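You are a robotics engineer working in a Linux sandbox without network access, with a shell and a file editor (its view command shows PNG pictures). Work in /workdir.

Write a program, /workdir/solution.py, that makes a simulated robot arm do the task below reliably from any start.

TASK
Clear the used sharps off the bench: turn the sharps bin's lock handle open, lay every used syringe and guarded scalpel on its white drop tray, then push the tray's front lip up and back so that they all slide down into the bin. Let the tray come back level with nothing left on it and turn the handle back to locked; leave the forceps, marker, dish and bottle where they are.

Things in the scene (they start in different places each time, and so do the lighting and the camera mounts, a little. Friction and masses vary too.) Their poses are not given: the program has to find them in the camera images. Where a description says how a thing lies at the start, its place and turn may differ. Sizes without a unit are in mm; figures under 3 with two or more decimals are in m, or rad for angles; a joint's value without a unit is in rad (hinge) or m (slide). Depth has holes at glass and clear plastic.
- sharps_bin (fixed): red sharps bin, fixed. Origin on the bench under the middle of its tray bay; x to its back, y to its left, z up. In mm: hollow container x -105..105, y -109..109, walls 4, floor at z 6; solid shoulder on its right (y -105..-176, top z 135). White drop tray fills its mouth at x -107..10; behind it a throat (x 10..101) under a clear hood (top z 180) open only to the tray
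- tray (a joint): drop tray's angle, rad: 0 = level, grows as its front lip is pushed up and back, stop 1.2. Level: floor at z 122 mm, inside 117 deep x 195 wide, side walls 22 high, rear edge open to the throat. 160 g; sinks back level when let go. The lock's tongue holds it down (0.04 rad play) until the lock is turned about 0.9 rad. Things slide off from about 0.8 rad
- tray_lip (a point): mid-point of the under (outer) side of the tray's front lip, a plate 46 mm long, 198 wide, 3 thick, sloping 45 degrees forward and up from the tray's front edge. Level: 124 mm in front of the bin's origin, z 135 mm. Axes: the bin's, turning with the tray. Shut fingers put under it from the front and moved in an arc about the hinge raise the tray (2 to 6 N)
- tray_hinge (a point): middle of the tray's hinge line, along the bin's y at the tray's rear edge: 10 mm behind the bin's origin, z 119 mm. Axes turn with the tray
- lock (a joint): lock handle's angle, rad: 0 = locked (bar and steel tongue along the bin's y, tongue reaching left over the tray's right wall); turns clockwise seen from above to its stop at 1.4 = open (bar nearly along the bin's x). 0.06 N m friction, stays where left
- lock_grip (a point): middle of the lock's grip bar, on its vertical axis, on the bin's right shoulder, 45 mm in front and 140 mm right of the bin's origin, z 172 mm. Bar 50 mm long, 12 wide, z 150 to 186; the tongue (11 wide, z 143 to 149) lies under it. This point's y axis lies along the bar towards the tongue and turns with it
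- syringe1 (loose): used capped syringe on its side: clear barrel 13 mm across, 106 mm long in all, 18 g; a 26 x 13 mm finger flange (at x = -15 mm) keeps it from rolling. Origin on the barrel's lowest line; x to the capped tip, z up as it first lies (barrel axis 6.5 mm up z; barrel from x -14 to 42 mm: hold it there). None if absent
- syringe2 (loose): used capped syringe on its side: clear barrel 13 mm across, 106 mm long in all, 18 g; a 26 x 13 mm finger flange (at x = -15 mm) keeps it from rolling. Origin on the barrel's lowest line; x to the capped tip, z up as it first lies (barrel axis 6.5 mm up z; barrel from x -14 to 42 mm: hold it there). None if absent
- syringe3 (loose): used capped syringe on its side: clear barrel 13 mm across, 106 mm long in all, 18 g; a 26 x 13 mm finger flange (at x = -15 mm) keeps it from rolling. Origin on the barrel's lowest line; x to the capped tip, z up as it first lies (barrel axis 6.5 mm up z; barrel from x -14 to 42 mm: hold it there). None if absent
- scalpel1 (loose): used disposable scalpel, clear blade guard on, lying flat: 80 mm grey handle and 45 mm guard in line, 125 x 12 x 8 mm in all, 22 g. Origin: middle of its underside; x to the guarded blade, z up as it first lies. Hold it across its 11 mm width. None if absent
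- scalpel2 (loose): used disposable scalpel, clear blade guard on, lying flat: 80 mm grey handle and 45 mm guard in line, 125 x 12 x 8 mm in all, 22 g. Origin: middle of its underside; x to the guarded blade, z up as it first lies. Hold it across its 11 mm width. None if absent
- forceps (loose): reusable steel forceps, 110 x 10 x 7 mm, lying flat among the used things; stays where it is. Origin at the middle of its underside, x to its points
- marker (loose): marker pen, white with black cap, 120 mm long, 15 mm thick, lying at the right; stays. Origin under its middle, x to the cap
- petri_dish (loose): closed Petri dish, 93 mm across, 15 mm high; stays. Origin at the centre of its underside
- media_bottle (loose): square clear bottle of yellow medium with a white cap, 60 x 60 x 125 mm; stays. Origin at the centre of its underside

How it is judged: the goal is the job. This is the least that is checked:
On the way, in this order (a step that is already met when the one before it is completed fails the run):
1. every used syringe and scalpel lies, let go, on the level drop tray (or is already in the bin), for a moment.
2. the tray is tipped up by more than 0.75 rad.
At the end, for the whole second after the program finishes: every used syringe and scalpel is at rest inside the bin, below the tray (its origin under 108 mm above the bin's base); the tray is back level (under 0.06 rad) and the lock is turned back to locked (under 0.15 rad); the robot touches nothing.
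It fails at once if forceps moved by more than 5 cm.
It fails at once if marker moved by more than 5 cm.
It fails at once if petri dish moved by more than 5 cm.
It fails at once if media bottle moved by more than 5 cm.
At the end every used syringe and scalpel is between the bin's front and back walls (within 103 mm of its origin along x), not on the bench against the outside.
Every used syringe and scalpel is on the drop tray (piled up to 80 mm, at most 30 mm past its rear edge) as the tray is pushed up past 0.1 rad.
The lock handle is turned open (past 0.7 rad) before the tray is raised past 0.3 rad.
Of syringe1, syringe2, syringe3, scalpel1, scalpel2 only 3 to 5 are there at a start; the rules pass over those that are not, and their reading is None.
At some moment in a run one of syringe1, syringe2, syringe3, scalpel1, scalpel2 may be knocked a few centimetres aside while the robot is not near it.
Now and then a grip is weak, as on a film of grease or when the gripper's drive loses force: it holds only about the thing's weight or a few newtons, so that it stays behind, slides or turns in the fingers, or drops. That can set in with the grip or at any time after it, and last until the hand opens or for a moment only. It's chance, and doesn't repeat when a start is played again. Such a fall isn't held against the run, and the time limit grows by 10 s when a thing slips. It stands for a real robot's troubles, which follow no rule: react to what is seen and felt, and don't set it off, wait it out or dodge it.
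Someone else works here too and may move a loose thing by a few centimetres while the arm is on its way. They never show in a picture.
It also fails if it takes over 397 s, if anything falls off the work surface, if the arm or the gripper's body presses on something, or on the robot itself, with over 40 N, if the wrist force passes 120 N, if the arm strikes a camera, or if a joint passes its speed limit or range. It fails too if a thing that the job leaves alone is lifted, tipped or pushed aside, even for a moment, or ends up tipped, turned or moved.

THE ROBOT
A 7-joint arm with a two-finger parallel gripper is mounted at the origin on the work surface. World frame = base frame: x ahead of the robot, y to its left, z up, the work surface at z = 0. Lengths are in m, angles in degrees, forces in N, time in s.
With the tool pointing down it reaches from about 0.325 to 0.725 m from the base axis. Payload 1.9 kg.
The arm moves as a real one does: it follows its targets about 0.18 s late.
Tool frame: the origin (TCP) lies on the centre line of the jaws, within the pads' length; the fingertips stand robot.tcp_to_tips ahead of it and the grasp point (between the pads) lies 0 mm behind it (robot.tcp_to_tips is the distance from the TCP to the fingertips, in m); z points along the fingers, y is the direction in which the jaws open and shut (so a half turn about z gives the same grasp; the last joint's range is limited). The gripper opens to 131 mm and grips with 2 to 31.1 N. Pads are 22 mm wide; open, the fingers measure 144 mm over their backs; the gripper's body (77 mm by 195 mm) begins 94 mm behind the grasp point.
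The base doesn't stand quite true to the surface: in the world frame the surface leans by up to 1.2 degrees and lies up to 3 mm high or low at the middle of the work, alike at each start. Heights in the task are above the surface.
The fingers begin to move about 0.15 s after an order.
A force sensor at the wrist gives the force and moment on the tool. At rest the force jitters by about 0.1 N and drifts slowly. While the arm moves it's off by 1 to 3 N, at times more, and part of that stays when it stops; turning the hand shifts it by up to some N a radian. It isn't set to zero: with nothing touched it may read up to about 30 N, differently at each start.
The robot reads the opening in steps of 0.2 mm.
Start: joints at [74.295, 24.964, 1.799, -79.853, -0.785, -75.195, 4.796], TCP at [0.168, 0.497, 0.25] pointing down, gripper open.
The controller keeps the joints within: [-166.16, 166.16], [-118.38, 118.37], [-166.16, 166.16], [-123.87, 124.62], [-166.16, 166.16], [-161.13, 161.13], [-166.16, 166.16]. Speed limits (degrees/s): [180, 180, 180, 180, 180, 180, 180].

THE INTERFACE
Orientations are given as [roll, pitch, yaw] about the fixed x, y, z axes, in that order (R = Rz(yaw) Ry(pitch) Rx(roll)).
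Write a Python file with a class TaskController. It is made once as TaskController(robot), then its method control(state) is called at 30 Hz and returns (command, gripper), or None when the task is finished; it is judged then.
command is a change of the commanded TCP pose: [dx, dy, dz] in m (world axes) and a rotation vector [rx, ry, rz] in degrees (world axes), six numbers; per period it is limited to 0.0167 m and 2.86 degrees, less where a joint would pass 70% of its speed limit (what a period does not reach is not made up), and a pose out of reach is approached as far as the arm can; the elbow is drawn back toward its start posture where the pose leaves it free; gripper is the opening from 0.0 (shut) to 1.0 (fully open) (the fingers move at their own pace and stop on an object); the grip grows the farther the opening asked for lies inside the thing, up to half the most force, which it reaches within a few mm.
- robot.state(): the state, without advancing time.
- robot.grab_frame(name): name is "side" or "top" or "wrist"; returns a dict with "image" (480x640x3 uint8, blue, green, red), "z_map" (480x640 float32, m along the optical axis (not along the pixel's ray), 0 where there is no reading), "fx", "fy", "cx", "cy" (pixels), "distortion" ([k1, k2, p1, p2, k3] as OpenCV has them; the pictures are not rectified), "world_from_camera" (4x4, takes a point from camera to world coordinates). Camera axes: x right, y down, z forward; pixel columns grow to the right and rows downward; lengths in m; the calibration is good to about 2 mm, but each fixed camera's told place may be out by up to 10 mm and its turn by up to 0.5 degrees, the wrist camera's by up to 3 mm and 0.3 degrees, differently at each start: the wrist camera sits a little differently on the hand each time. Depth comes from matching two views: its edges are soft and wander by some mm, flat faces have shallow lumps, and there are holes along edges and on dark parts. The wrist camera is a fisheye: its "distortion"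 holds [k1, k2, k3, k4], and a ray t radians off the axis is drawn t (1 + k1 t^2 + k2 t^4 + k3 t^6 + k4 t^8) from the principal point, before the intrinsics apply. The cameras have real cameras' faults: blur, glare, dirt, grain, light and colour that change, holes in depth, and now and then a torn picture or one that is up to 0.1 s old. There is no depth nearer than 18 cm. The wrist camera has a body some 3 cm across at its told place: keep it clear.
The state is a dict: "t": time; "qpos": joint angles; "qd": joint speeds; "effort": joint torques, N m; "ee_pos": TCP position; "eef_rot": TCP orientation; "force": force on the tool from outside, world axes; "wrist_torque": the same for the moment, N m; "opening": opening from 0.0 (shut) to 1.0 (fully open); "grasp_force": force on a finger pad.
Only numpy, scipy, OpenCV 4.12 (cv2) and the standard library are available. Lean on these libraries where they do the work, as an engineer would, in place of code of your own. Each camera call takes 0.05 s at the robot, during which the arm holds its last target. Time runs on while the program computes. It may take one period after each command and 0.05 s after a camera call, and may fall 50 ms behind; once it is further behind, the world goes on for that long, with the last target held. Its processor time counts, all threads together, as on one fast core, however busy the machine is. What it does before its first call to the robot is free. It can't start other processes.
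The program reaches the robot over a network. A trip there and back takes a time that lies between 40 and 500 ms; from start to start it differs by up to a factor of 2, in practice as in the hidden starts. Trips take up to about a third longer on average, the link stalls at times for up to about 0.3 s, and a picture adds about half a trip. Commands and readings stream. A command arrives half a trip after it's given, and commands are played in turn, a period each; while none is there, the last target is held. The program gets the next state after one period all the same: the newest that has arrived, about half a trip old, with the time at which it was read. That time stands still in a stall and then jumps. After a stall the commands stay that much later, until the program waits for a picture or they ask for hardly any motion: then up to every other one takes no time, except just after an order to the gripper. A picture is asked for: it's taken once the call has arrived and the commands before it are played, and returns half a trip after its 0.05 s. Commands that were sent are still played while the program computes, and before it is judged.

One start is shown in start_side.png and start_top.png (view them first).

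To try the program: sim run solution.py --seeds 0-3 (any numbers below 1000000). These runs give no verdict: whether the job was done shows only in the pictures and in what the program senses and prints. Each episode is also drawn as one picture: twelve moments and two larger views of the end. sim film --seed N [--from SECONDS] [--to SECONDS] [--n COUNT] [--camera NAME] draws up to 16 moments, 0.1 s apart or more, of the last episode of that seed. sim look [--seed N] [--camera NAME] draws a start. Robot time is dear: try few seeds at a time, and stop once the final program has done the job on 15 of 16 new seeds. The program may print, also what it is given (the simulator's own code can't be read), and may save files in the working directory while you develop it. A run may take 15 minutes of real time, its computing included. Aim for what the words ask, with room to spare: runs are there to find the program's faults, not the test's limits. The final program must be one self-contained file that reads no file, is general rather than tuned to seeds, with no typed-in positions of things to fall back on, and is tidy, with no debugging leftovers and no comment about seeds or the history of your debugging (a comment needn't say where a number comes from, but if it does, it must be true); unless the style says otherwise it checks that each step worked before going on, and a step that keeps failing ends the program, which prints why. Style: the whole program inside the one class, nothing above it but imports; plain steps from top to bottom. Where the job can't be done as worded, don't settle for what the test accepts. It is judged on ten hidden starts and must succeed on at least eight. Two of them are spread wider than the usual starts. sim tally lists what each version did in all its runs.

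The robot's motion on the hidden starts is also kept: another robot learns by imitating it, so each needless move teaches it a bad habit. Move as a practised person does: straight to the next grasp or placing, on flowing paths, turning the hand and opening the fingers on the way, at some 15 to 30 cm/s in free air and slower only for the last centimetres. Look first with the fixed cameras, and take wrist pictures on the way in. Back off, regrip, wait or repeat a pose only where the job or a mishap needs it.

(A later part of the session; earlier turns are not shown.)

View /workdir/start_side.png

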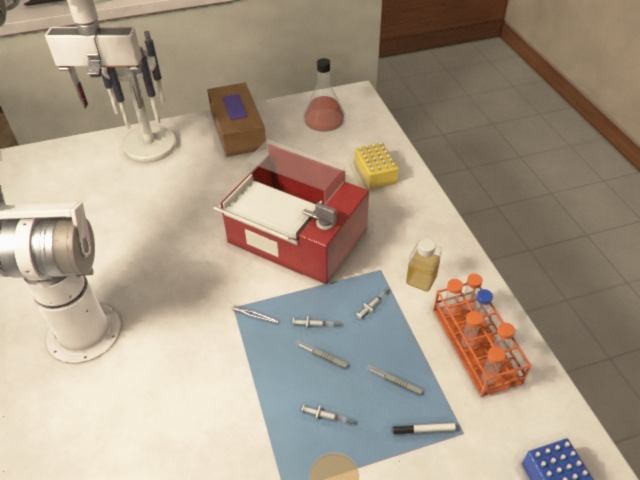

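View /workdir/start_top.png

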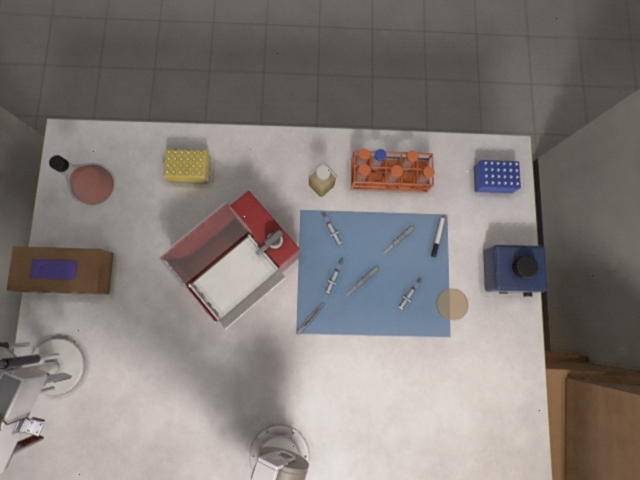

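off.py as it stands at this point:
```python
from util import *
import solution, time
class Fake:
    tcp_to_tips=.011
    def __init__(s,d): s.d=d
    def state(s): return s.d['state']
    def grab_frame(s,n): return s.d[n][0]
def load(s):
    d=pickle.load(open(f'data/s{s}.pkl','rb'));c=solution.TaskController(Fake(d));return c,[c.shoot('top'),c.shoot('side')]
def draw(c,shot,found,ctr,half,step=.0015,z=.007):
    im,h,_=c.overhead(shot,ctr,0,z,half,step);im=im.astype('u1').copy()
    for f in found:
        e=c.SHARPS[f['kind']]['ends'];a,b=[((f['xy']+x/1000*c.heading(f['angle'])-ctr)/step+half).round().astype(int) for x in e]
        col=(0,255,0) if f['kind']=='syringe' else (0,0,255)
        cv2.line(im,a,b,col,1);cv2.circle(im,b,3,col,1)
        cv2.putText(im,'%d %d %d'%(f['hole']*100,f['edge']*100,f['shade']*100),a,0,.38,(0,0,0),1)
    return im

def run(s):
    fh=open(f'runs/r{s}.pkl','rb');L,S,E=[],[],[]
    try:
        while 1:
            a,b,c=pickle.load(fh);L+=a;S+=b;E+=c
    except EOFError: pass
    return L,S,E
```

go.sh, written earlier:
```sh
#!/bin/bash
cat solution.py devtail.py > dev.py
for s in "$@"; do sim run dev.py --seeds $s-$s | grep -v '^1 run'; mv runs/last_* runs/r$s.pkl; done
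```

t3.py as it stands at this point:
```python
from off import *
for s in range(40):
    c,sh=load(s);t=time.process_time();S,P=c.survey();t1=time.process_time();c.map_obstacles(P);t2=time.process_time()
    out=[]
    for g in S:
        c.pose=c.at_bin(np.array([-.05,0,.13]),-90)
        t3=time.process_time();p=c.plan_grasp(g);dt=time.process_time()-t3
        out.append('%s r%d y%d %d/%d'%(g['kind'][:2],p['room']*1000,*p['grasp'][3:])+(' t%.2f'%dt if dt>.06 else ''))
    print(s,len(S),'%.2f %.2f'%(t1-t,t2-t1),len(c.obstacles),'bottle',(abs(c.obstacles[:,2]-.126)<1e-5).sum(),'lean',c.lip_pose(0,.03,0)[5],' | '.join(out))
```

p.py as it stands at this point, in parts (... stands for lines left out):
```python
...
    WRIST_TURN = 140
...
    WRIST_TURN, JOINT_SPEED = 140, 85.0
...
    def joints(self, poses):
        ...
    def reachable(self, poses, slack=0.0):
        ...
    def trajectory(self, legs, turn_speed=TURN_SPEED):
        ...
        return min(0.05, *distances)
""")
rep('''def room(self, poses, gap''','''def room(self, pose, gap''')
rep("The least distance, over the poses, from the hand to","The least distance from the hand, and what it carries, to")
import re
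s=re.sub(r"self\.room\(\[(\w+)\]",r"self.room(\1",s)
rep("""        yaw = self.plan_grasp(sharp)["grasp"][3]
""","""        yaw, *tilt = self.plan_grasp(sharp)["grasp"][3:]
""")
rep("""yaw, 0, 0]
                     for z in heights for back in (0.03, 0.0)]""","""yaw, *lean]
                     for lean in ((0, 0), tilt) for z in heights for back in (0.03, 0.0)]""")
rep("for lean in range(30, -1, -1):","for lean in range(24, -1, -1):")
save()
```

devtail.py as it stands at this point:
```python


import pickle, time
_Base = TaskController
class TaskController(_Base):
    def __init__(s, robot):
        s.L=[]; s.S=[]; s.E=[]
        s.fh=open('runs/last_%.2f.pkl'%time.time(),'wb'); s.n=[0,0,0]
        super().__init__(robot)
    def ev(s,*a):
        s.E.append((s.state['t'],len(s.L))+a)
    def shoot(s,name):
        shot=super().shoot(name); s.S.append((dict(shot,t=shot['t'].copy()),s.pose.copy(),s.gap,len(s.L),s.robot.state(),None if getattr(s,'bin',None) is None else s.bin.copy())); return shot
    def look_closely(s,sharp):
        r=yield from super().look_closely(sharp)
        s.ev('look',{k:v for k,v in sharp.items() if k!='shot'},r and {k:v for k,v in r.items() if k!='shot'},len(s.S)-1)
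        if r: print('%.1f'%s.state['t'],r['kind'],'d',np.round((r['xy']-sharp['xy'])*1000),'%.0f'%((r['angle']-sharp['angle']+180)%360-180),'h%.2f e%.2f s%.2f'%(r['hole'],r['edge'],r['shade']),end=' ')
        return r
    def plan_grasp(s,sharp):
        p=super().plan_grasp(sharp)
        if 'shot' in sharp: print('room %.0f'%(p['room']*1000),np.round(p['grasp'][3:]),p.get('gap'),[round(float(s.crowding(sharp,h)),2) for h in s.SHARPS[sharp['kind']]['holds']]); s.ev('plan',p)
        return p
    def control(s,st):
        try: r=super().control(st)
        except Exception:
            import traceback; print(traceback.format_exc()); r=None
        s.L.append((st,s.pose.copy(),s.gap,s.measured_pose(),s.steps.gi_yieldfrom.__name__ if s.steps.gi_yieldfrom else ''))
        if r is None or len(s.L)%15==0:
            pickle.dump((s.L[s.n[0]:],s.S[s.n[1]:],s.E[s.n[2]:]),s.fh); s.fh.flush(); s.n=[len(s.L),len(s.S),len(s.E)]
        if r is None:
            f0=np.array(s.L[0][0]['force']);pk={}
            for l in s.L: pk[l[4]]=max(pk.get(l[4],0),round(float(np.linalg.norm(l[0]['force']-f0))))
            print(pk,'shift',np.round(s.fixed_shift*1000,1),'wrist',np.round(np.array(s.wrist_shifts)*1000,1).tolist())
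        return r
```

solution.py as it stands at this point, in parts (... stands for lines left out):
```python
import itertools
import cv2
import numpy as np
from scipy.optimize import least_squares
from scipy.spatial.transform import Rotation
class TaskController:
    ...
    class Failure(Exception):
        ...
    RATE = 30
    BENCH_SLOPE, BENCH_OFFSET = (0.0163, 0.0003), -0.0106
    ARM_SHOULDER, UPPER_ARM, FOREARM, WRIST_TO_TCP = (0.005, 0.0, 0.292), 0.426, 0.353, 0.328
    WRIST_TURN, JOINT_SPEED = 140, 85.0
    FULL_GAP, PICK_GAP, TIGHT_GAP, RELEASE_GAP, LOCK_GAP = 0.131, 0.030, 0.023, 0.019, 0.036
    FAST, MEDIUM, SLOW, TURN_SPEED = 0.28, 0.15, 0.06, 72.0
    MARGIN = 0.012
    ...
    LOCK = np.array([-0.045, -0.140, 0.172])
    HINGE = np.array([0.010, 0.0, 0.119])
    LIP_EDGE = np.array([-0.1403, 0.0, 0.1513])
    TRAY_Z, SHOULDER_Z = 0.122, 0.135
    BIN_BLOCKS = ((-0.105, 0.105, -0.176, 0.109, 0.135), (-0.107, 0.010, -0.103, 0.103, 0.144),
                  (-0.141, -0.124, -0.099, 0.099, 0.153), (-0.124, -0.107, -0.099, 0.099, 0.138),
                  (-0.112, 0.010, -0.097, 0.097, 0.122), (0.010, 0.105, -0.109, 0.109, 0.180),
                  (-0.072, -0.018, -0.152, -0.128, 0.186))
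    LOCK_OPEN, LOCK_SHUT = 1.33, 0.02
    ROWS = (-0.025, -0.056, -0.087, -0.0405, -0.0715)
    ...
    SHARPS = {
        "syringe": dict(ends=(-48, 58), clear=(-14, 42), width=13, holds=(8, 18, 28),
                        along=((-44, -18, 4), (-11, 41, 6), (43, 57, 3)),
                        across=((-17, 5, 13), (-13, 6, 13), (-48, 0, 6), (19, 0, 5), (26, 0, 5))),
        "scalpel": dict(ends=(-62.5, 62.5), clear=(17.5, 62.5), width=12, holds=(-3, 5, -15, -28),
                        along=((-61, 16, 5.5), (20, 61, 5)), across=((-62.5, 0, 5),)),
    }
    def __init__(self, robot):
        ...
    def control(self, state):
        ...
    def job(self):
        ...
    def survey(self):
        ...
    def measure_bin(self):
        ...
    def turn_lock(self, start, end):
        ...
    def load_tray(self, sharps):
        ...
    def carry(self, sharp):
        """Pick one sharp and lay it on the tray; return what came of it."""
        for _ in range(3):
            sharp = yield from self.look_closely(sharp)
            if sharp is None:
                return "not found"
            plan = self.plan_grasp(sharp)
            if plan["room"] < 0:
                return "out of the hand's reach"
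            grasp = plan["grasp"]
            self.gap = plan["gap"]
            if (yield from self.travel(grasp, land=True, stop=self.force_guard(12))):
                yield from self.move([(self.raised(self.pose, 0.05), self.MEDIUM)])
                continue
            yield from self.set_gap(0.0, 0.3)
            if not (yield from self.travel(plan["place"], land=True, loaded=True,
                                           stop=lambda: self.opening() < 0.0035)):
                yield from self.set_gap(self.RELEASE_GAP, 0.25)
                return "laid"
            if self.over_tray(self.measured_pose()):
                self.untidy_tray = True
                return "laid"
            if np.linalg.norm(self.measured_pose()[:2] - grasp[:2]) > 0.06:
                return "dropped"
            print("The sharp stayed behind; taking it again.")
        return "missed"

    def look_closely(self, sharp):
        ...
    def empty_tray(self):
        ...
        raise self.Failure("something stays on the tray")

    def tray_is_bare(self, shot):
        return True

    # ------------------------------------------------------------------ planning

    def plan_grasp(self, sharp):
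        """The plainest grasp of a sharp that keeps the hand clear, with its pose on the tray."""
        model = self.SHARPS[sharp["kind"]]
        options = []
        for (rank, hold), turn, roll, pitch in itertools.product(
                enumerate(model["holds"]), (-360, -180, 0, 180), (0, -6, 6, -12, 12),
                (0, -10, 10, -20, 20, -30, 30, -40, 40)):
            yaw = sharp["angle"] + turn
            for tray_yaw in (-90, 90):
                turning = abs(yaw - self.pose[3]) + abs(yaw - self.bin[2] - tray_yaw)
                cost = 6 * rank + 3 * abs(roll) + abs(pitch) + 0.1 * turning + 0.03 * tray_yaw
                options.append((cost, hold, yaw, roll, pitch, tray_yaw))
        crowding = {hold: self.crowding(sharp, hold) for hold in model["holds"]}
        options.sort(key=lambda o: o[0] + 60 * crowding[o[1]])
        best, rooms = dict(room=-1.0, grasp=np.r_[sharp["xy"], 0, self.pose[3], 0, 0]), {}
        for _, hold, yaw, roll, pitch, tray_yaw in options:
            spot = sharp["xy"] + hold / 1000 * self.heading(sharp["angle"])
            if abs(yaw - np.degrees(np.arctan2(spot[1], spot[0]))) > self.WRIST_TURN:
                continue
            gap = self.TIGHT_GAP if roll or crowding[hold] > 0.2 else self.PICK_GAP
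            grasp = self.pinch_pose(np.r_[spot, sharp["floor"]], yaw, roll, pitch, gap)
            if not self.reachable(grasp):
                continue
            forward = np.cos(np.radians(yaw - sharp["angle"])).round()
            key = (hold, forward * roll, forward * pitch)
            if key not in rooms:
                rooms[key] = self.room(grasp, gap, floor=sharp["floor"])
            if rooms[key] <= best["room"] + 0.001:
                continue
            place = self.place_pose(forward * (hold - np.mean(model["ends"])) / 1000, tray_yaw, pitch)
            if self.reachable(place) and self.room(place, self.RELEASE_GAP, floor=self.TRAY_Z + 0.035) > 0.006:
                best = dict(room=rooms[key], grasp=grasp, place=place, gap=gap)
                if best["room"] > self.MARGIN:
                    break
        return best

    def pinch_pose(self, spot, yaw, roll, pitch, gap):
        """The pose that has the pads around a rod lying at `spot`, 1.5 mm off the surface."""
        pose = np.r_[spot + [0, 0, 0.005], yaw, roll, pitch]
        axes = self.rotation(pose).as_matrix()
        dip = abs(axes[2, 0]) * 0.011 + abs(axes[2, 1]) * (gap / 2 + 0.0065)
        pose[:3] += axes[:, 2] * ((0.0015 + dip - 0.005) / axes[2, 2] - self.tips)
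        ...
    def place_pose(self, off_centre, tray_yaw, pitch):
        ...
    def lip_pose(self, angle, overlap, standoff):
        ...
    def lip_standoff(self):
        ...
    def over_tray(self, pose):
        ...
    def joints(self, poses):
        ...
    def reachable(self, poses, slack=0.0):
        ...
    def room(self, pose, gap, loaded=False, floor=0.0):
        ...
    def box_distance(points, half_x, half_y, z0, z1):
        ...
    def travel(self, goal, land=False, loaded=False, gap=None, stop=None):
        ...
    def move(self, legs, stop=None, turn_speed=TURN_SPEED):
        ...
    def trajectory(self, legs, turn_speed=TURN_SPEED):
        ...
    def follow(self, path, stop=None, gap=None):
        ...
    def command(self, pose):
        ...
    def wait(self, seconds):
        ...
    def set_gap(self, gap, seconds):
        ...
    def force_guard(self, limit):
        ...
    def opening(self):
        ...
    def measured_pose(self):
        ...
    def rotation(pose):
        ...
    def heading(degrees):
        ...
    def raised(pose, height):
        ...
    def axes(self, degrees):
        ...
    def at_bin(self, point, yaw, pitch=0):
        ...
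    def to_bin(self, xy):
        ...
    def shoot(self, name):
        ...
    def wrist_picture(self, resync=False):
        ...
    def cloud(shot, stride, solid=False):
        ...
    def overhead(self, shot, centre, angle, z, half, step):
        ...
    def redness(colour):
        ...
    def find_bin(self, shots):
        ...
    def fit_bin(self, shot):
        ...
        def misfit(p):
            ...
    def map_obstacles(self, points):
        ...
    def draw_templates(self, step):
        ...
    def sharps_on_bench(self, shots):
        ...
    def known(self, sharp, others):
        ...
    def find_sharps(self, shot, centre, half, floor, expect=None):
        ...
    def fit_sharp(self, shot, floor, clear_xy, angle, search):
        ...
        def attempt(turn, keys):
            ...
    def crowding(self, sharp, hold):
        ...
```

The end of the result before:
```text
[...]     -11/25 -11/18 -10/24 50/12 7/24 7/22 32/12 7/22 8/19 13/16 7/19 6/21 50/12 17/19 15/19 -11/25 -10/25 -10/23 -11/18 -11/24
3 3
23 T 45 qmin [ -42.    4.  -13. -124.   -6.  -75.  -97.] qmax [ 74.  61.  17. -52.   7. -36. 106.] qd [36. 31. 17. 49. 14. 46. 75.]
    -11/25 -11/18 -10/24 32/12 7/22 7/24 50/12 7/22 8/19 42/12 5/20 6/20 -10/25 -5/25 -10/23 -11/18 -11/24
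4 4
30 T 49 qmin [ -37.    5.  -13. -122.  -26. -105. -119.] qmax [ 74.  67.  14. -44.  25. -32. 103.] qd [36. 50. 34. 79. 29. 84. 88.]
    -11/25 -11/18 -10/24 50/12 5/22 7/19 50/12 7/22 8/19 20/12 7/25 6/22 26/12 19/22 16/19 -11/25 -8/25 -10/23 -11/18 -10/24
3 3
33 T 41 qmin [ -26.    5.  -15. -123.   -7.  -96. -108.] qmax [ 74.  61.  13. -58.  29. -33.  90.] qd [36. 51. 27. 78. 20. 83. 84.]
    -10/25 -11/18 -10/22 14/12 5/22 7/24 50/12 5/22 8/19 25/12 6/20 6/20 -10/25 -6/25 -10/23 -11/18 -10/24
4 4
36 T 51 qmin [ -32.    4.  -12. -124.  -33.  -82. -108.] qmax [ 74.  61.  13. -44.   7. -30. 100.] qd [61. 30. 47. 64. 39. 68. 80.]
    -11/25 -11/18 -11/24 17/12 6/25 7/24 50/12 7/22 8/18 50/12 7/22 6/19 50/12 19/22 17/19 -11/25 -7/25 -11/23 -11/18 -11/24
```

```bash
cd /workdir; cat > p.py <<'E'
exec(open('p1.py').read())
fn('plan_grasp','''
    def plan_grasp(self, sharp):
        """The plainest grasp of a sharp that keeps the hand clear, with its pose on the tray, or None.

        Beside something tall the hand leans along the sharp (pitch) or across it (roll), or comes
        down askew and lets the closing jaws turn the sharp.
        """
        model = self.SHARPS[sharp["kind"]]
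        crowding = {hold: self.crowding(sharp, hold) for hold in model["holds"]}
        options = sorted(itertools.product(model["holds"], (0, -12, 12, -24, 24), (0, -6, 6, -12, 12),
                                           (0, -10, 10, -20, 20, -30, 30, -40, 40)),
                         key=lambda o: 0.5 * abs(o[0] - model["holds"][0]) + 60 * crowding[o[0]]
                         + 3.5 * abs(o[1]) + 3 * abs(o[2]) + abs(o[3]))
        best, best_room = None, 0.002
        for hold, skew, roll, pitch in options:
            spot = np.r_[sharp["xy"] + hold / 1000 * self.heading(sharp["angle"]), sharp["floor"]]
            gap = (self.TIGHT_GAP if roll or crowding[hold] > 0.15 else self.PICK_GAP) + 0.0004 * abs(skew)
            pinch = self.pinch_pose(spot, sharp["angle"] + skew, roll, pitch, gap)
            room = self.room(pinch, gap, floor=sharp["floor"])
            if room < best_room:
                continue
            # A half turn gives the same grasp, on the bench and on the tray: turn the least.
            turns = [(pinch[3] + 180 * k, (-1) ** k, tray) for k in range(-3, 2) for tray in (-90, 90)]
            turns.sort(key=lambda t: abs(t[0] - self.pose[3]) + abs(t[0] - self.bin[2] - t[2]) + 0.3 * t[2])
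            for yaw, forward, tray_yaw in turns:
                if abs(yaw - np.degrees(np.arctan2(spot[1], spot[0]))) > self.WRIST_TURN:
                    continue
                grasp = np.r_[pinch[:3], yaw, forward * roll, forward * pitch]
                place = self.place_pose(forward * (hold - np.mean(model["ends"])) / 1000, tray_yaw, grasp[5])
                if (self.reachable([grasp, place])
                        and self.room(place, self.RELEASE_GAP, floor=self.TRAY_Z + 0.035) > 0.006):
                    best, best_room = dict(grasp=grasp, place=place, gap=gap, room=room), room + 0.001
                    break
            if best_room > self.MARGIN:
                break
        return best
''')
rep("""            if plan["room"] < 0:
""","""            if plan is None:
""")
rep("""        yaw, *tilt = self.plan_grasp(sharp)["grasp"][3:]
""","""        plan = self.plan_grasp(sharp)
        yaw, *tilt = plan["grasp"][3:] if plan else (self.pose[3], 0, 0)
""")
save()
E
python3 p.py; sed -i "s/if 'shot' in sharp: print/if 'shot' in sharp and p: print/" devtail.py;  OMP_NUM_THREADS=1 python3 t3.py | grep -E "[1-9][0-9]?/|/-?[1-9]"; OMP_NUM_THREADS=1 python3 dry.py 15 4| grep -v Done; ./go.sh 4
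```

```text
0 3 0.86 0.01 16293 bottle 263 lean -14.0 sc r50 y-25 0/0 | sc r13 y-23 0/-20 | sy r50 y-91 0/0
4 3 0.90 0.01 17232 bottle 310 lean -6.0 sc r50 y-120 0/0 | sc r50 y1 0/0 | sy r13 y3 0/-20
6 5 0.93 0.01 16880 bottle 342 lean -17.0 sy r50 y-25 0/0 | sy r50 y-34 0/0 | sc r50 y9 0/0 | sc r50 y-48 0/0 | sy r17 y-9 6/0
12 5 0.92 0.01 16631 bottle 269 lean -5.0 sy r50 y-144 0/0 | sy r50 y-60 0/0 | sy r11 y-106 0/20 | sc r15 y-32 6/0 | sc r50 y-49 0/0
13 5 0.95 0.01 16482 bottle 296 lean -14.0 sc r50 y-134 0/0 | sy r24 y-111 0/20 | sc r50 y37 0/0 | sy r50 y-12 0/0 | sy r50 y-54 0/0
15 4 0.85 0.01 16775 bottle 306 lean -20.0 sc r13 y-96 0/10 | sc r20 y17 0/0 | sy r50 y-92 0/0 | sy r16 y23 0/-10 t0.14
17 4 0.86 0.01 16398 bottle 271 lean -20.0 sc r50 y-118 0/0 | sy r32 y-122 0/0 | sy r50 y-85 0/0 | sc r14 y-84 0/30
18 4 1.05 0.01 16614 bottle 291 lean -18.0 sy r11 y-60 0/-10 | sy r50 y-87 0/0 | sc r50 y-66 0/0 | sc r37 y-57 0/0
26 5 0.94 0.01 16823 bottle 272 lean -16.0 sy r16 y-105 6/10 | sc r50 y9 0/0 | sy r50 y-57 0/0 | sy r50 y-74 0/0 | sc r50 y-116 0/0
27 4 0.85 0.01 16561 bottle 264 lean -19.0 sy r50 y-124 0/0 | sc r20 y-53 0/30 | sc r50 y-82 0/0 | sy r50 y-18 0/0
30 4 0.81 0.01 17035 bottle 302 lean -11.0 sy r50 y28 0/0 | sy r50 y-18 0/0 | sc r11 y-62 0/0 | sc r20 y-24 0/30
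31 5 0.88 0.01 16399 bottle 271 lean -10.0 sc r50 y27 0/0 | sy r50 y-44 0/0 | sy r42 y-77 0/0 | sc r20 y-74 12/0 | sy r13 y0 6/0
33 3 0.80 0.01 16583 bottle 250 lean -8.0 sc r25 y-57 0/0 | sy r50 y-96 0/0 | sy r14 y-25 0/30
36 4 0.81 0.01 16708 bottle 306 lean -10.0 sc r50 y-97 0/0 | sc r50 y-15 0/0 | sy r50 y-23 0/0 | sy r11 y-77 0/-40
4 4
15 T 48 qmin [ -24.   10.  -11. -115.   -9.  -86. -111.] qmax [ 74.  58.  13. -50.  10. -24.  88.] qd [35. 35. 17. 75. 31. 82. 83.]
    -11/25 -11/18 -11/22(0.14s) 16/12(0.14s) 5/20 7/21 50/12 6/24 8/20 20/12 7/20 6/22 16/12 17/22 15/19 -11/25 -8/25 -11/23 -11/18 -10/24
3 3
4 T 43 qmin [ -29.    4.  -33. -124.  -17.  -75.  -95.] qmax [ 74.  52.  14. -54.   5. -29. 119.] qd [55. 33. 33. 52. 23. 83. 88.]
    -11/25 -11/18 -11/24 17/12 7/22 7/22 50/12 5/22 8/24 50/12 5/20 6/20 -10/25 -5/25 -11/23 -11/18 -11/24
seed 4: ran (52.73 s, 2.18 s of it while the program computed)
  peaks (forces smoothed over 0.04 s; joint_speed as a share of its limit): {'wrist_N': 10.41, 'joint_speed': 0.48}
  printed:
    11.1 syringe d [1. 6.] 1 h0.90 e0.56 s0.83 room 13 [  4.   0. -20.] 0.03 [0.0, 0.0, 0.0]
    20.1 scalpel d [ 3. 11.] -5 h0.90 e0.61 s1.09 room 50 [-4.  0.  0.] 0.03 [0.0, 0.0, 0.0, 0.0]
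    30.3 scalpel d [3. 6.] 0 h0.86 e0.68 s1.08 room 50 [-120.   -0.   -0.] 0.03 [0.0, 0.0, 0.0, 0.0]
    3 3
    Done: 3 sharps are in the bin and it is locked.
    {'measure_bin': 3, 'turn_lock': 8, 'load_tray': 11, 'empty_tray': 3, 'move': 4, '': 1} shift [-0.6 -6. ] wrist []
seed 4 drawn, picture: /workdir/pics/film_44_4.png
```

View /workdir/pics/film_44_4.png

```bash
cd /workdir; cat > lg.py <<'E'
from off import *
import sys
L,S,E=run(sys.argv[1]);a,b=float(sys.argv[2]),float(sys.argv[3]);k=int(sys.argv[4]) if len(sys.argv)>4 else 5
f0=L[0][0]['force']
for st,p,g,m,n in L[::k]:
    if a<=st['t']<=b: print('%.2f'%st['t'],n[:6],np.round(m[:3]*1000,1),np.round(m[3:]),'cmd z %.1f'%(p[2]*1000),'gap %.0f %.1f'%(g*1000,st['opening']*131),'gf %.1f'%st['grasp_force'],np.round(st['force']-f0,1),'q3,4,6',np.round(st['qpos'][[2,3,5]]))
E
python3 lg.py 4 5 16 7;python3 lg.py 4 37 53 7
python3 -c "
from off import *
L,S,E=run(4)
ims=[s[0]['image'] for s in S if s[0]['name']=='wrist']+[S[-2][0]['image']]
cv2.imwrite('m.png',np.vstack([np.hstack(ims[:3]),np.hstack(ims[3:6])]))
print([s[0]['name'] for s in S])"
```

View /workdir/m.png

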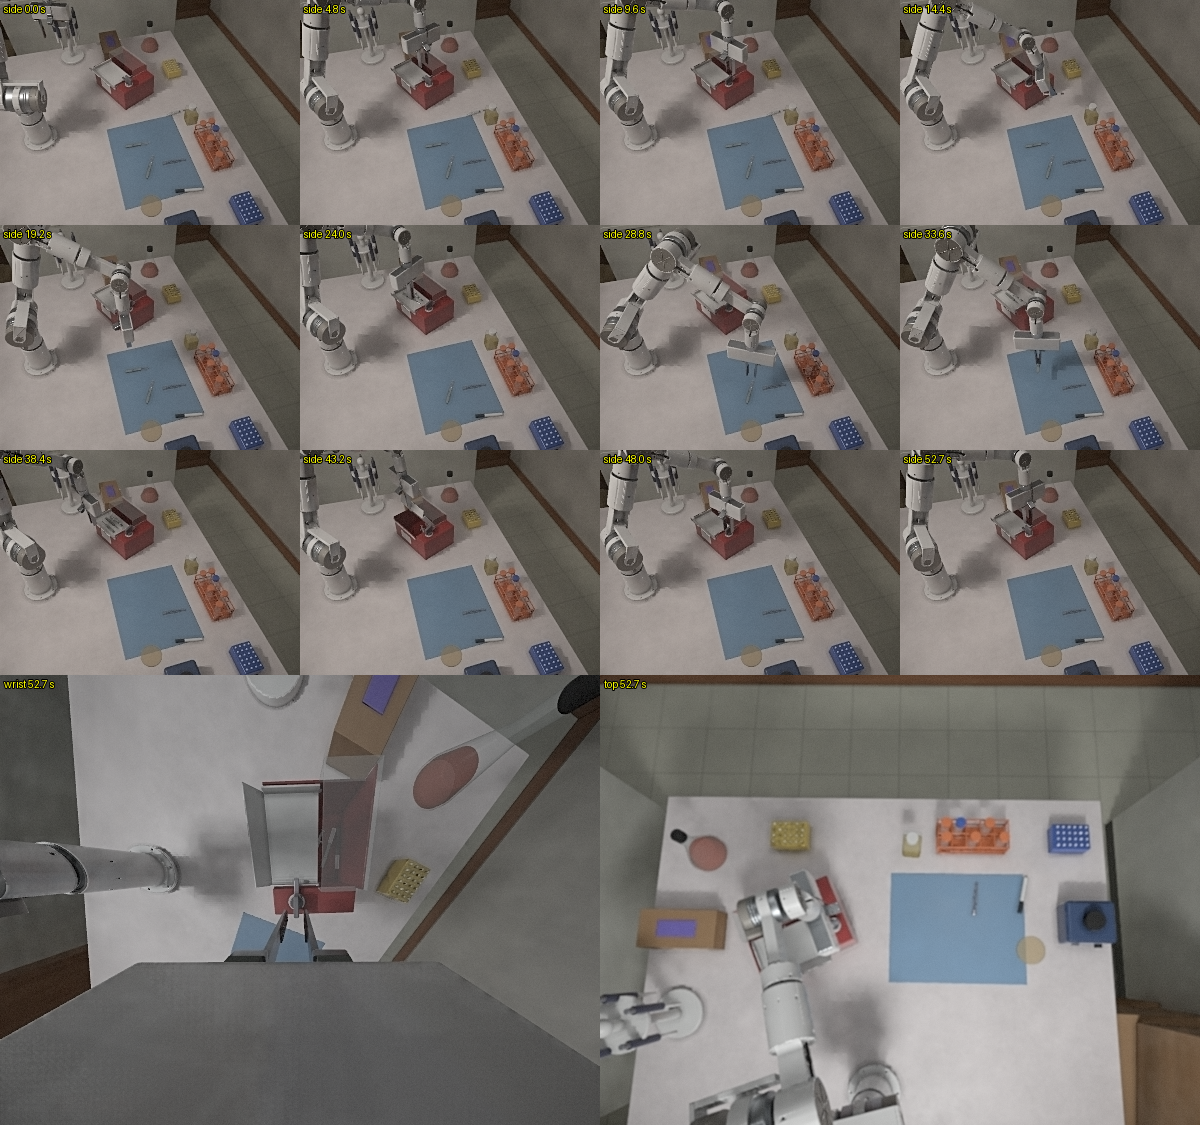

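```text
5.00 turn_l [479.5 160.8 251.8] [114.  -0.  -1.] cmd z 237.9 gap 36 35.9 gf 0.0 [ 0.8 -0.4  0.1] q3,4,6 [ -3. -84. -72.]
5.24 turn_l [479.7 160.3 251.6] [114.  -0.  -1.] cmd z 204.4 gap 36 35.9 gf 0.0 [ 1.1 -0.2 -0.2] q3,4,6 [ -3. -84. -72.]
5.47 turn_l [485.1 145.2 237.5] [114.  -0.  -0.] cmd z 184.2 gap 36 35.9 gf 0.0 [ 0.9 -0.8 -0.6] q3,4,6 [ -3. -86. -70.]
5.69 turn_l [490.7 125.7 209. ] [114.   0.  -0.] cmd z 175.6 gap 36 35.9 gf 0.0 [ 1.4 -1.2  0.4] q3,4,6 [ -3. -88. -66.]
5.94 turn_l [492.  122.  186.3] [115.   0.   0.] cmd z 175.0 gap 8 35.9 gf 0.0 [ 0.9 -0.7 -0.2] q3,4,6 [ -3. -90. -63.]
6.17 turn_l [492.  122.5 177. ] [115.  -0.   0.] cmd z 175.0 gap 8 35.9 gf 0.0 [ 1.  -0.4 -0.3] q3,4,6 [ -3. -91. -62.]
6.40 turn_l [492.1 122.6 175.5] [115.  -0.  -0.] cmd z 175.0 gap 8 30.0 gf 0.0 [ 1.  -0.8  0.4] q3,4,6 [ -3. -91. -61.]
6.64 turn_l [491.8 122.4 175.3] [115.   0.  -0.] cmd z 175.0 gap 8 12.2 gf 15.3 [-0.1 -0.5  2.1] q3,4,6 [ -3. -91. -61.]
6.87 turn_l [491.8 122.3 175.3] [112.   0.   0.] cmd z 175.0 gap 8 12.0 gf 15.5 [ 0.  -0.3  2.1] q3,4,6 [ -3. -91. -61.]
7.11 turn_l [491.6 122.3 175.3] [102.   0.   0.] cmd z 175.0 gap 8 12.0 gf 15.5 [-1.3 -0.4  2.5] q3,4,6 [ -5. -91. -61.]
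7.34 turn_l [491.5 122.3 175.3] [88.  0.  0.] cmd z 175.0 gap 8 12.0 gf 15.5 [-1.1 -0.1  3.8] q3,4,6 [ -8. -90. -61.]
7.57 turn_l [491.3 122.3 175.3] [74.  0.  0.] cmd z 175.0 gap 8 12.0 gf 15.5 [-2.2 -0.3  4.5] q3,4,6 [-10. -90. -62.]
7.80 turn_l [491.1 122.4 175.3] [60.  0.  0.] cmd z 175.0 gap 8 12.0 gf 15.5 [-2.   0.1  3.9] q3,4,6 [-12. -89. -62.]
8.04 turn_l [491.  122.5 175.3] [47.  0.  0.] cmd z 175.0 gap 8 12.0 gf 15.5 [-3.2  0.6  4.8] q3,4,6 [-14. -89. -62.]
8.28 turn_l [490.9 122.5 175.3] [40.  0.  0.] cmd z 175.0 gap 8 12.0 gf 15.5 [-3.3  1.   5. ] q3,4,6 [-15. -88. -62.]
8.51 turn_l [490.9 122.6 175.3] [39.  0.  0.] cmd z 175.0 gap 28 12.0 gf 15.5 [-4.1  0.8  5.7] q3,4,6 [-14. -89. -62.]
8.74 load_t [490.9 122.6 175.3] [39.  0.  0.] cmd z 178.2 gap 28 12.0 gf 15.5 [-4.   0.6  5.5] q3,4,6 [-13. -89. -62.]
8.97 load_t [492.4 122.6 174.6] [38. -0. -0.] cmd z 211.9 gap 28 27.6 gf 0.0 [-0.1  0.6  0.1] q3,4,6 [-12. -89. -62.]
9.21 load_t [491.  122.2 178.5] [38.  0.  0.] cmd z 234.3 gap 28 28.1 gf 0.0 [-0.3  0.9 -0. ] q3,4,6 [-11. -89. -62.]
9.44 load_t [493.  122.  209.9] [38.  0. -0.] cmd z 207.3 gap 28 28.1 gf 0.0 [0.2 1.6 0.2] q3,4,6 [-10. -86. -67.]
9.68 load_t [512.1 107.2 233. ] [35. -0. -0.] cmd z 176.9 gap 30 28.1 gf 0.0 [-0.3  0.8  1.9] q3,4,6 [-10. -82. -71.]
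9.91 load_t [550.4  73.1 210.9] [27. -0. -0.] cmd z 146.6 gap 30 28.1 gf 0.0 [-1.5  0.6  0.7] q3,4,6 [ -9. -77. -70.]
10.13 load_t [592.3  37.  181.5] [20. -0.  0.] cmd z 123.4 gap 30 30.0 gf 0.0 [-0.3  1.5  0.3] q3,4,6 [ -8. -71. -70.]
10.38 load_t [637.6  -1.6 149.3] [11. -0.  0.] cmd z 120.0 gap 30 30.0 gf 0.0 [-0.3  1.6 -1.4] q3,4,6 [ -7. -63. -71.]
10.60 load_t [679.7 -38.2 120.3] [ 3. -0. -0.] cmd z 120.0 gap 30 30.0 gf 0.0 [ 0.3  0.5 -1.1] q3,4,6 [ -5. -56. -72.]
11.41 load_t [679.4 -38.7 120.2] [ 3. -0.  0.] cmd z 112.6 gap 30 30.0 gf 0.0 [-0.2  1.7  0.1] q3,4,6 [ -3. -54. -73.]
11.65 load_t [679.6 -38.7 119.9] [ 3. -0. -0.] cmd z 85.7 gap 30 30.0 gf 0.0 [0.1 1.6 0. ] q3,4,6 [ -2. -54. -73.]
11.88 load_t [685.1 -38.3 112.1] [ 3. -0. -3.] cmd z 54.4 gap 30 30.0 gf 0.0 [-1.3  1.3  1.2] q3,4,6 [ -2. -58. -68.]
12.11 load_t [699.1 -34.7  88.8] [  4.   0. -11.] cmd z 27.9 gap 30 30.0 gf 0.0 [-0.1  1.2 -0.2] q3,4,6 [ -3. -67. -53.]
12.35 load_t [711.4 -32.3  58.5] [  4.   0. -18.] cmd z 16.9 gap 30 30.0 gf 0.0 [0.6 1.3 0.4] q3,4,6 [ -3. -76. -37.]
12.58 load_t [714.5 -31.3  32.5] [  4.  -0. -20.] cmd z 15.6 gap 0 30.0 gf 0.0 [ 0.   1.7 -0.7] q3,4,6 [ -2. -78. -31.]
12.82 load_t [714.7 -31.1  19. ] [  4.   0. -20.] cmd z 15.6 gap 0 30.0 gf 0.0 [ 0.1  1.7 -0.4] q3,4,6 [ -2. -79. -30.]
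13.05 load_t [714.9 -31.2  16.5] [  4.  -0. -20.] cmd z 18.8 gap 0 27.6 gf 0.0 [-0.3  1.6 -0. ] q3,4,6 [ -1. -79. -29.]
13.28 load_t [715.1 -31.2  16.2] [  4.  -0. -20.] cmd z 53.1 gap 0 12.2 gf 15.5 [-0.7  1.8  1.4] q3,4,6 [ -1. -79. -29.]
13.52 load_t [713.1 -31.   17.6] [  4.   0. -20.] cmd z 98.3 gap 0 12.2 gf 15.5 [-0.2  1.4 -1. ] q3,4,6 [ -1. -79. -30.]
13.75 load_t [712.9 -31.2  51.1] [  4.   0. -20.] cmd z 123.2 gap 0 12.2 gf 15.5 [-0.4  0.4 -1. ] q3,4,6 [ -1. -79. -33.]
13.98 load_t [691.8 -22.7  96.6] [  0.  -0. -20.] cmd z 146.8 gap 0 12.2 gf 15.5 [0.1 2.4 1. ] q3,4,6 [ -4. -82. -35.]
14.22 load_t [640.8   1.3 123.9] [ -7.   0. -20.] cmd z 170.3 gap 0 12.2 gf 15.5 [ 0.1  1.5 -0.7] q3,4,6 [-11. -90. -33.]
14.45 load_t [585.3  25.6 148.2] [-16.   0. -20.] cmd z 193.8 gap 0 12.2 gf 15.5 [ 0.6 -0.   0.8] q3,4,6 [-19. -97. -33.]
14.68 load_t [530.8  48.8 170.9] [-24.   0. -20.] cmd z 214.6 gap 0 12.2 gf 15.5 [-0.1  2.9 -0.8] q3,4,6 [ -28. -102.  -36.]
14.91 load_t [474.2  72.8 194.1] [-32.   0. -20.] cmd z 220.0 gap 0 12.2 gf 15.5 [ 1.5  2.  -2.2] q3,4,6 [ -35. -105.  -40.]
15.15 load_t [425.6 101.6 214.4] [-41.   1. -20.] cmd z 219.8 gap 0 12.2 gf 15.5 [ 0.2  2.1 -2. ] q3,4,6 [ -40. -106.  -48.]
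15.38 load_t [422.3 149.  222.9] [-49.   1. -20.] cmd z 206.7 gap 0 12.2 gf 15.5 [ 1.5  1.7 -0.8] q3,4,6 [ -39. -100.  -55.]
15.62 load_t [438.6 212.4 223. ] [-58.   1. -20.] cmd z 173.8 gap 0 12.2 gf 15.5 [ 0.7  2.4 -0.4] q3,4,6 [-35. -88. -64.]
15.85 load_t [449.9 252.7 209. ] [-64.   0. -20.] cmd z 148.8 gap 0 12.2 gf 15.5 [1.3 2.4 0. ] q3,4,6 [-31. -81. -68.]
37.01 load_t [383.5 224.1 183.8] [-48.   0.  -1.] cmd z 189.7 gap 19 18.9 gf 0.0 [ 1.4  1.9 -0.7] q3,4,6 [   6. -105.  -58.]
37.23 load_t [370.2 218.3 187.7] [-33.   0.  -2.] cmd z 192.6 gap 19 18.9 gf 0.0 [-0.1  2.8 -0.9] q3,4,6 [   7. -108.  -57.]
37.48 load_t [355.9 212.4 191.1] [-15.   0.  -3.] cmd z 195.3 gap 19 18.9 gf 0.0 [0.5 1.9 0.1] q3,4,6 [   8. -111.  -55.]
37.71 load_t [348.6 209.2 192.9] [-6.  0. -3.] cmd z 196.2 gap 19 18.9 gf 0.0 [ 0.8  1.8 -0.4] q3,4,6 [   8. -113.  -55.]
39.78 empty_ [322.5 198.8 196.3] [25. -0. -5.] cmd z 194.1 gap 0 18.9 gf 0.0 [-0.2  1.3 -0.1] q3,4,6 [   6. -118.  -52.]
40.02 empty_ [322.5 198.7 196.3] [25. -0. -5.] cmd z 171.1 gap 0 18.9 gf 0.0 [-0.4  1.1 -0. ] q3,4,6 [   6. -118.  -52.]
40.24 empty_ [323.1 199.2 193.8] [25.  0. -5.] cmd z 136.4 gap 0 1.5 gf 0.0 [ 0.2  0.9 -0.1] q3,4,6 [   5. -118.  -51.]
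40.48 empty_ [324.3 199.9 173.2] [25.  0. -5.] cmd z 111.2 gap 0 0.4 gf 0.0 [-0.5  0.6  0.7] q3,4,6 [   3. -119.  -48.]
40.71 empty_ [326.6 200.9 140.1] [25.  0. -5.] cmd z 115.0 gap 0 0.4 gf 0.0 [-0.1  1.  -0.3] q3,4,6 [   1. -121.  -42.]
40.95 empty_ [330.5 202.6 113.7] [25. -0. -5.] cmd z 130.8 gap 0 0.4 gf 0.0 [-0.2  1.2 -0.8] q3,4,6 [  -1. -122.  -37.]
41.17 empty_ [337.2 205.5 114.9] [25. -0. -5.] cmd z 153.8 gap 0 0.4 gf 0.0 [-0.3  1.3 -0.2] q3,4,6 [  -2. -121.  -38.]
41.42 empty_ [340.  206.5 129.5] [25. -0. -5.] cmd z 177.1 gap 0 0.4 gf 0.7 [-1.6  0.6 -1.3] q3,4,6 [  -2. -119.  -41.]
41.64 empty_ [346.2 209.4 151.1] [25. -0. -5.] cmd z 198.5 gap 0 0.4 gf 0.8 [-2.2  1.3 -0.8] q3,4,6 [  -3. -116.  -45.]
41.88 empty_ [356.2 214.5 175.2] [25. -0. -5.] cmd z 217.7 gap 0 0.4 gf 0.5 [-1.4  0.7 -0.4] q3,4,6 [  -3. -112.  -49.]
42.12 empty_ [368.7 220.4 197. ] [25.  0. -5.] cmd z 235.0 gap 0 0.4 gf 0.4 [-0.9 -0.1 -1.1] q3,4,6 [  -3. -108.  -53.]
42.35 empty_ [384.1 227.  216.8] [25.  0. -5.] cmd z 247.9 gap 0 0.4 gf 0.3 [-1.5  1.1 -0.8] q3,4,6 [  -3. -104.  -57.]
42.58 empty_ [400.8 234.7 234.1] [25. -0. -5.] cmd z 250.6 gap 0 0.4 gf 0.3 [-1.  -0.  -0.7] q3,4,6 [ -2. -99. -61.]
42.82 empty_ [416.8 242.1 246.8] [25. -0. -5.] cmd z 250.6 gap 0 0.4 gf 0.2 [-0.4  0.3 -0.2] q3,4,6 [ -2. -95. -64.]
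43.05 empty_ [422.2 244.6 250.4] [25. -0. -5.] cmd z 250.6 gap 0 0.4 gf 0.2 [-0.5  1.2 -0.4] q3,4,6 [ -2. -93. -64.]
43.27 empty_ [422.9 244.9 250.8] [25. -0. -5.] cmd z 249.9 gap 0 0.4 gf 0.2 [-0.7  0.5 -0.4] q3,4,6 [ -2. -93. -65.]
43.52 empty_ [423.  244.9 250.8] [25.  0. -5.] cmd z 239.9 gap 0 0.4 gf 0.2 [-0.9  1.2 -0.3] q3,4,6 [ -2. -93. -65.]
43.75 empty_ [421.4 244.1 249.7] [25. -0. -5.] cmd z 219.4 gap 0 0.4 gf 0.7 [-0.3  0.7  1.3] q3,4,6 [ -2. -94. -64.]
43.98 empty_ [407.1 237.4 240.3] [25. -0. -5.] cmd z 197.6 gap 0 0.4 gf 0.4 [-0.6  0.9  0.8] q3,4,6 [ -3. -97. -62.]
44.22 empty_ [387.4 228.4 221.4] [25. -0. -5.] cmd z 173.9 gap 0 0.4 gf 0.6 [-1.5 -0.1  0.5] q3,4,6 [  -4. -102.  -58.]
44.45 empty_ [368.5 219.7 199.7] [25. -0. -5.] cmd z 149.1 gap 0 0.4 gf 0.5 [-1.3  0.2  0.3] q3,4,6 [  -5. -108.  -54.]
44.68 empty_ [352.1 212.4 176.6] [25.  0. -5.] cmd z 156.6 gap 0 0.4 gf 0.1 [ 0.2  0.7 -1. ] q3,4,6 [  -5. -113.  -49.]
44.91 empty_ [340.  206.8 154. ] [25.  0. -5.] cmd z 190.0 gap 0 0.4 gf 0.1 [-0.5  1.2 -0.7] q3,4,6 [  -6. -116.  -45.]
45.13 empty_ [331.6 203.1 156.1] [25.  0. -5.] cmd z 222.4 gap 0 0.4 gf 0.0 [ 0.1  1.  -0.7] q3,4,6 [  -7. -117.  -45.]
45.38 empty_ [329.8 198.9 187.3] [26.  0. -5.] cmd z 234.8 gap 0 0.4 gf 0.0 [-0.7  0.8  0.5] q3,4,6 [  -7. -115.  -51.]
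45.61 empty_ [356.5 188.2 219.4] [33. -0. -2.] cmd z 235.0 gap 0 0.4 gf 0.0 [-0.5  0.8  0.1] q3,4,6 [  -7. -107.  -60.]
46.31 turn_l [377.4 180.1 235.2] [38. -0. -0.] cmd z 234.5 gap 36 0.4 gf 0.0 [-0.3  0.6  0.1] q3,4,6 [  -6. -101.  -66.]
46.55 turn_l [377.6 180.  235.2] [38. -0.  0.] cmd z 229.5 gap 36 0.4 gf 0.0 [-0.2  0.7 -0.1] q3,4,6 [  -6. -101.  -66.]
46.78 turn_l [382.2 178.5 234.8] [39.  0. -0.] cmd z 220.1 gap 36 28.5 gf 0.0 [-1.   1.4  0.1] q3,4,6 [  -6. -100.  -66.]
47.01 turn_l [415.7 162.2 230.2] [39.  0.  0.] cmd z 197.8 gap 36 35.9 gf 0.0 [0.2 0.8 0. ] q3,4,6 [ -6. -97. -66.]
47.24 turn_l [466.5 135.4 219.8] [38. -0.  0.] cmd z 181.1 gap 36 35.9 gf 0.0 [-0.7 -0.1  0.8] q3,4,6 [ -5. -91. -67.]
47.48 turn_l [489.4 123.6 198.8] [38.  0.  0.] cmd z 175.2 gap 36 35.9 gf 0.0 [ 0.2  0.3 -0.4] q3,4,6 [ -5. -89. -65.]
47.72 turn_l [491.6 123.2 183.1] [38.  0.  0.] cmd z 175.0 gap 8 35.9 gf 0.0 [-0.3  0.6 -0.5] q3,4,6 [ -4. -90. -62.]
47.95 turn_l [491.9 122.9 176.4] [38.  0. -0.] cmd z 175.0 gap 8 35.9 gf 0.0 [-0.2  1.   0. ] q3,4,6 [ -4. -91. -61.]
48.17 turn_l [492.  122.6 175.3] [38. -0. -0.] cmd z 175.0 gap 8 17.8 gf 0.0 [0.1 0.7 0.2] q3,4,6 [ -4. -91. -61.]
48.42 turn_l [491.6 123.1 175.2] [39.  0.  0.] cmd z 175.0 gap 8 12.0 gf 15.5 [-1.4  1.7  3.6] q3,4,6 [ -4. -91. -61.]
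48.65 turn_l [491.6 123.1 175.2] [43.  0.  0.] cmd z 175.0 gap 8 12.0 gf 15.5 [-2.7  2.3  3.6] q3,4,6 [ -2. -91. -61.]
48.87 turn_l [491.6 123.2 175.2] [54.  0. -0.] cmd z 175.0 gap 8 12.0 gf 15.5 [-1.6  1.7  3.1] q3,4,6 [ -0. -92. -61.]
49.12 turn_l [491.6 123.2 175.2] [69.  0. -0.] cmd z 175.0 gap 8 12.0 gf 15.5 [-1.6  1.9  3.1] q3,4,6 [  3. -93. -61.]
49.35 turn_l [491.5 123.2 175.2] [83.  0. -0.] cmd z 175.0 gap 8 12.0 gf 15.5 [-1.7  1.2  3.7] q3,4,6 [  5. -93. -61.]
49.58 turn_l [491.5 123.2 175.2] [97.  0. -0.] cmd z 175.0 gap 8 12.0 gf 15.5 [-1.   1.   2.3] q3,4,6 [  7. -94. -61.]
49.82 turn_l [491.5 123.2 175.2] [109.   0.  -0.] cmd z 175.0 gap 8 12.0 gf 15.5 [-1.5  1.4  3.1] q3,4,6 [  9. -94. -61.]
50.05 turn_l [491.5 123.2 175.2] [113.  -0.  -0.] cmd z 175.0 gap 28 12.0 gf 15.5 [-0.8  1.4  2.5] q3,4,6 [  9. -95. -61.]
50.27 move [491.5 123.1 175.2] [113.  -0.  -0.] cmd z 175.1 gap 28 12.0 gf 15.5 [-1.2  2.   2.3] q3,4,6 [  8. -94. -61.]
50.52 move [493.2 119.2 175. ] [113.  -0.   0.] cmd z 187.1 gap 28 23.7 gf 0.0 [ 1.  -1.3  0. ] q3,4,6 [  7. -94. -61.]
50.75 move [492.4 121.6 175.4] [113.  -0.   0.] cmd z 218.9 gap 28 28.1 gf 0.0 [ 1.  -0.9 -0.3] q3,4,6 [  7. -94. -61.]
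50.98 move [491.8 122.2 186.8] [113.   0.   0.] cmd z 234.6 gap 28 28.1 gf 0.0 [ 1.  -0.1 -1.2] q3,4,6 [  6. -93. -63.]
['top', 'side', 'wrist', 'wrist', 'wrist', 'wrist', 'wrist', 'top', 'side', 'wrist']
```

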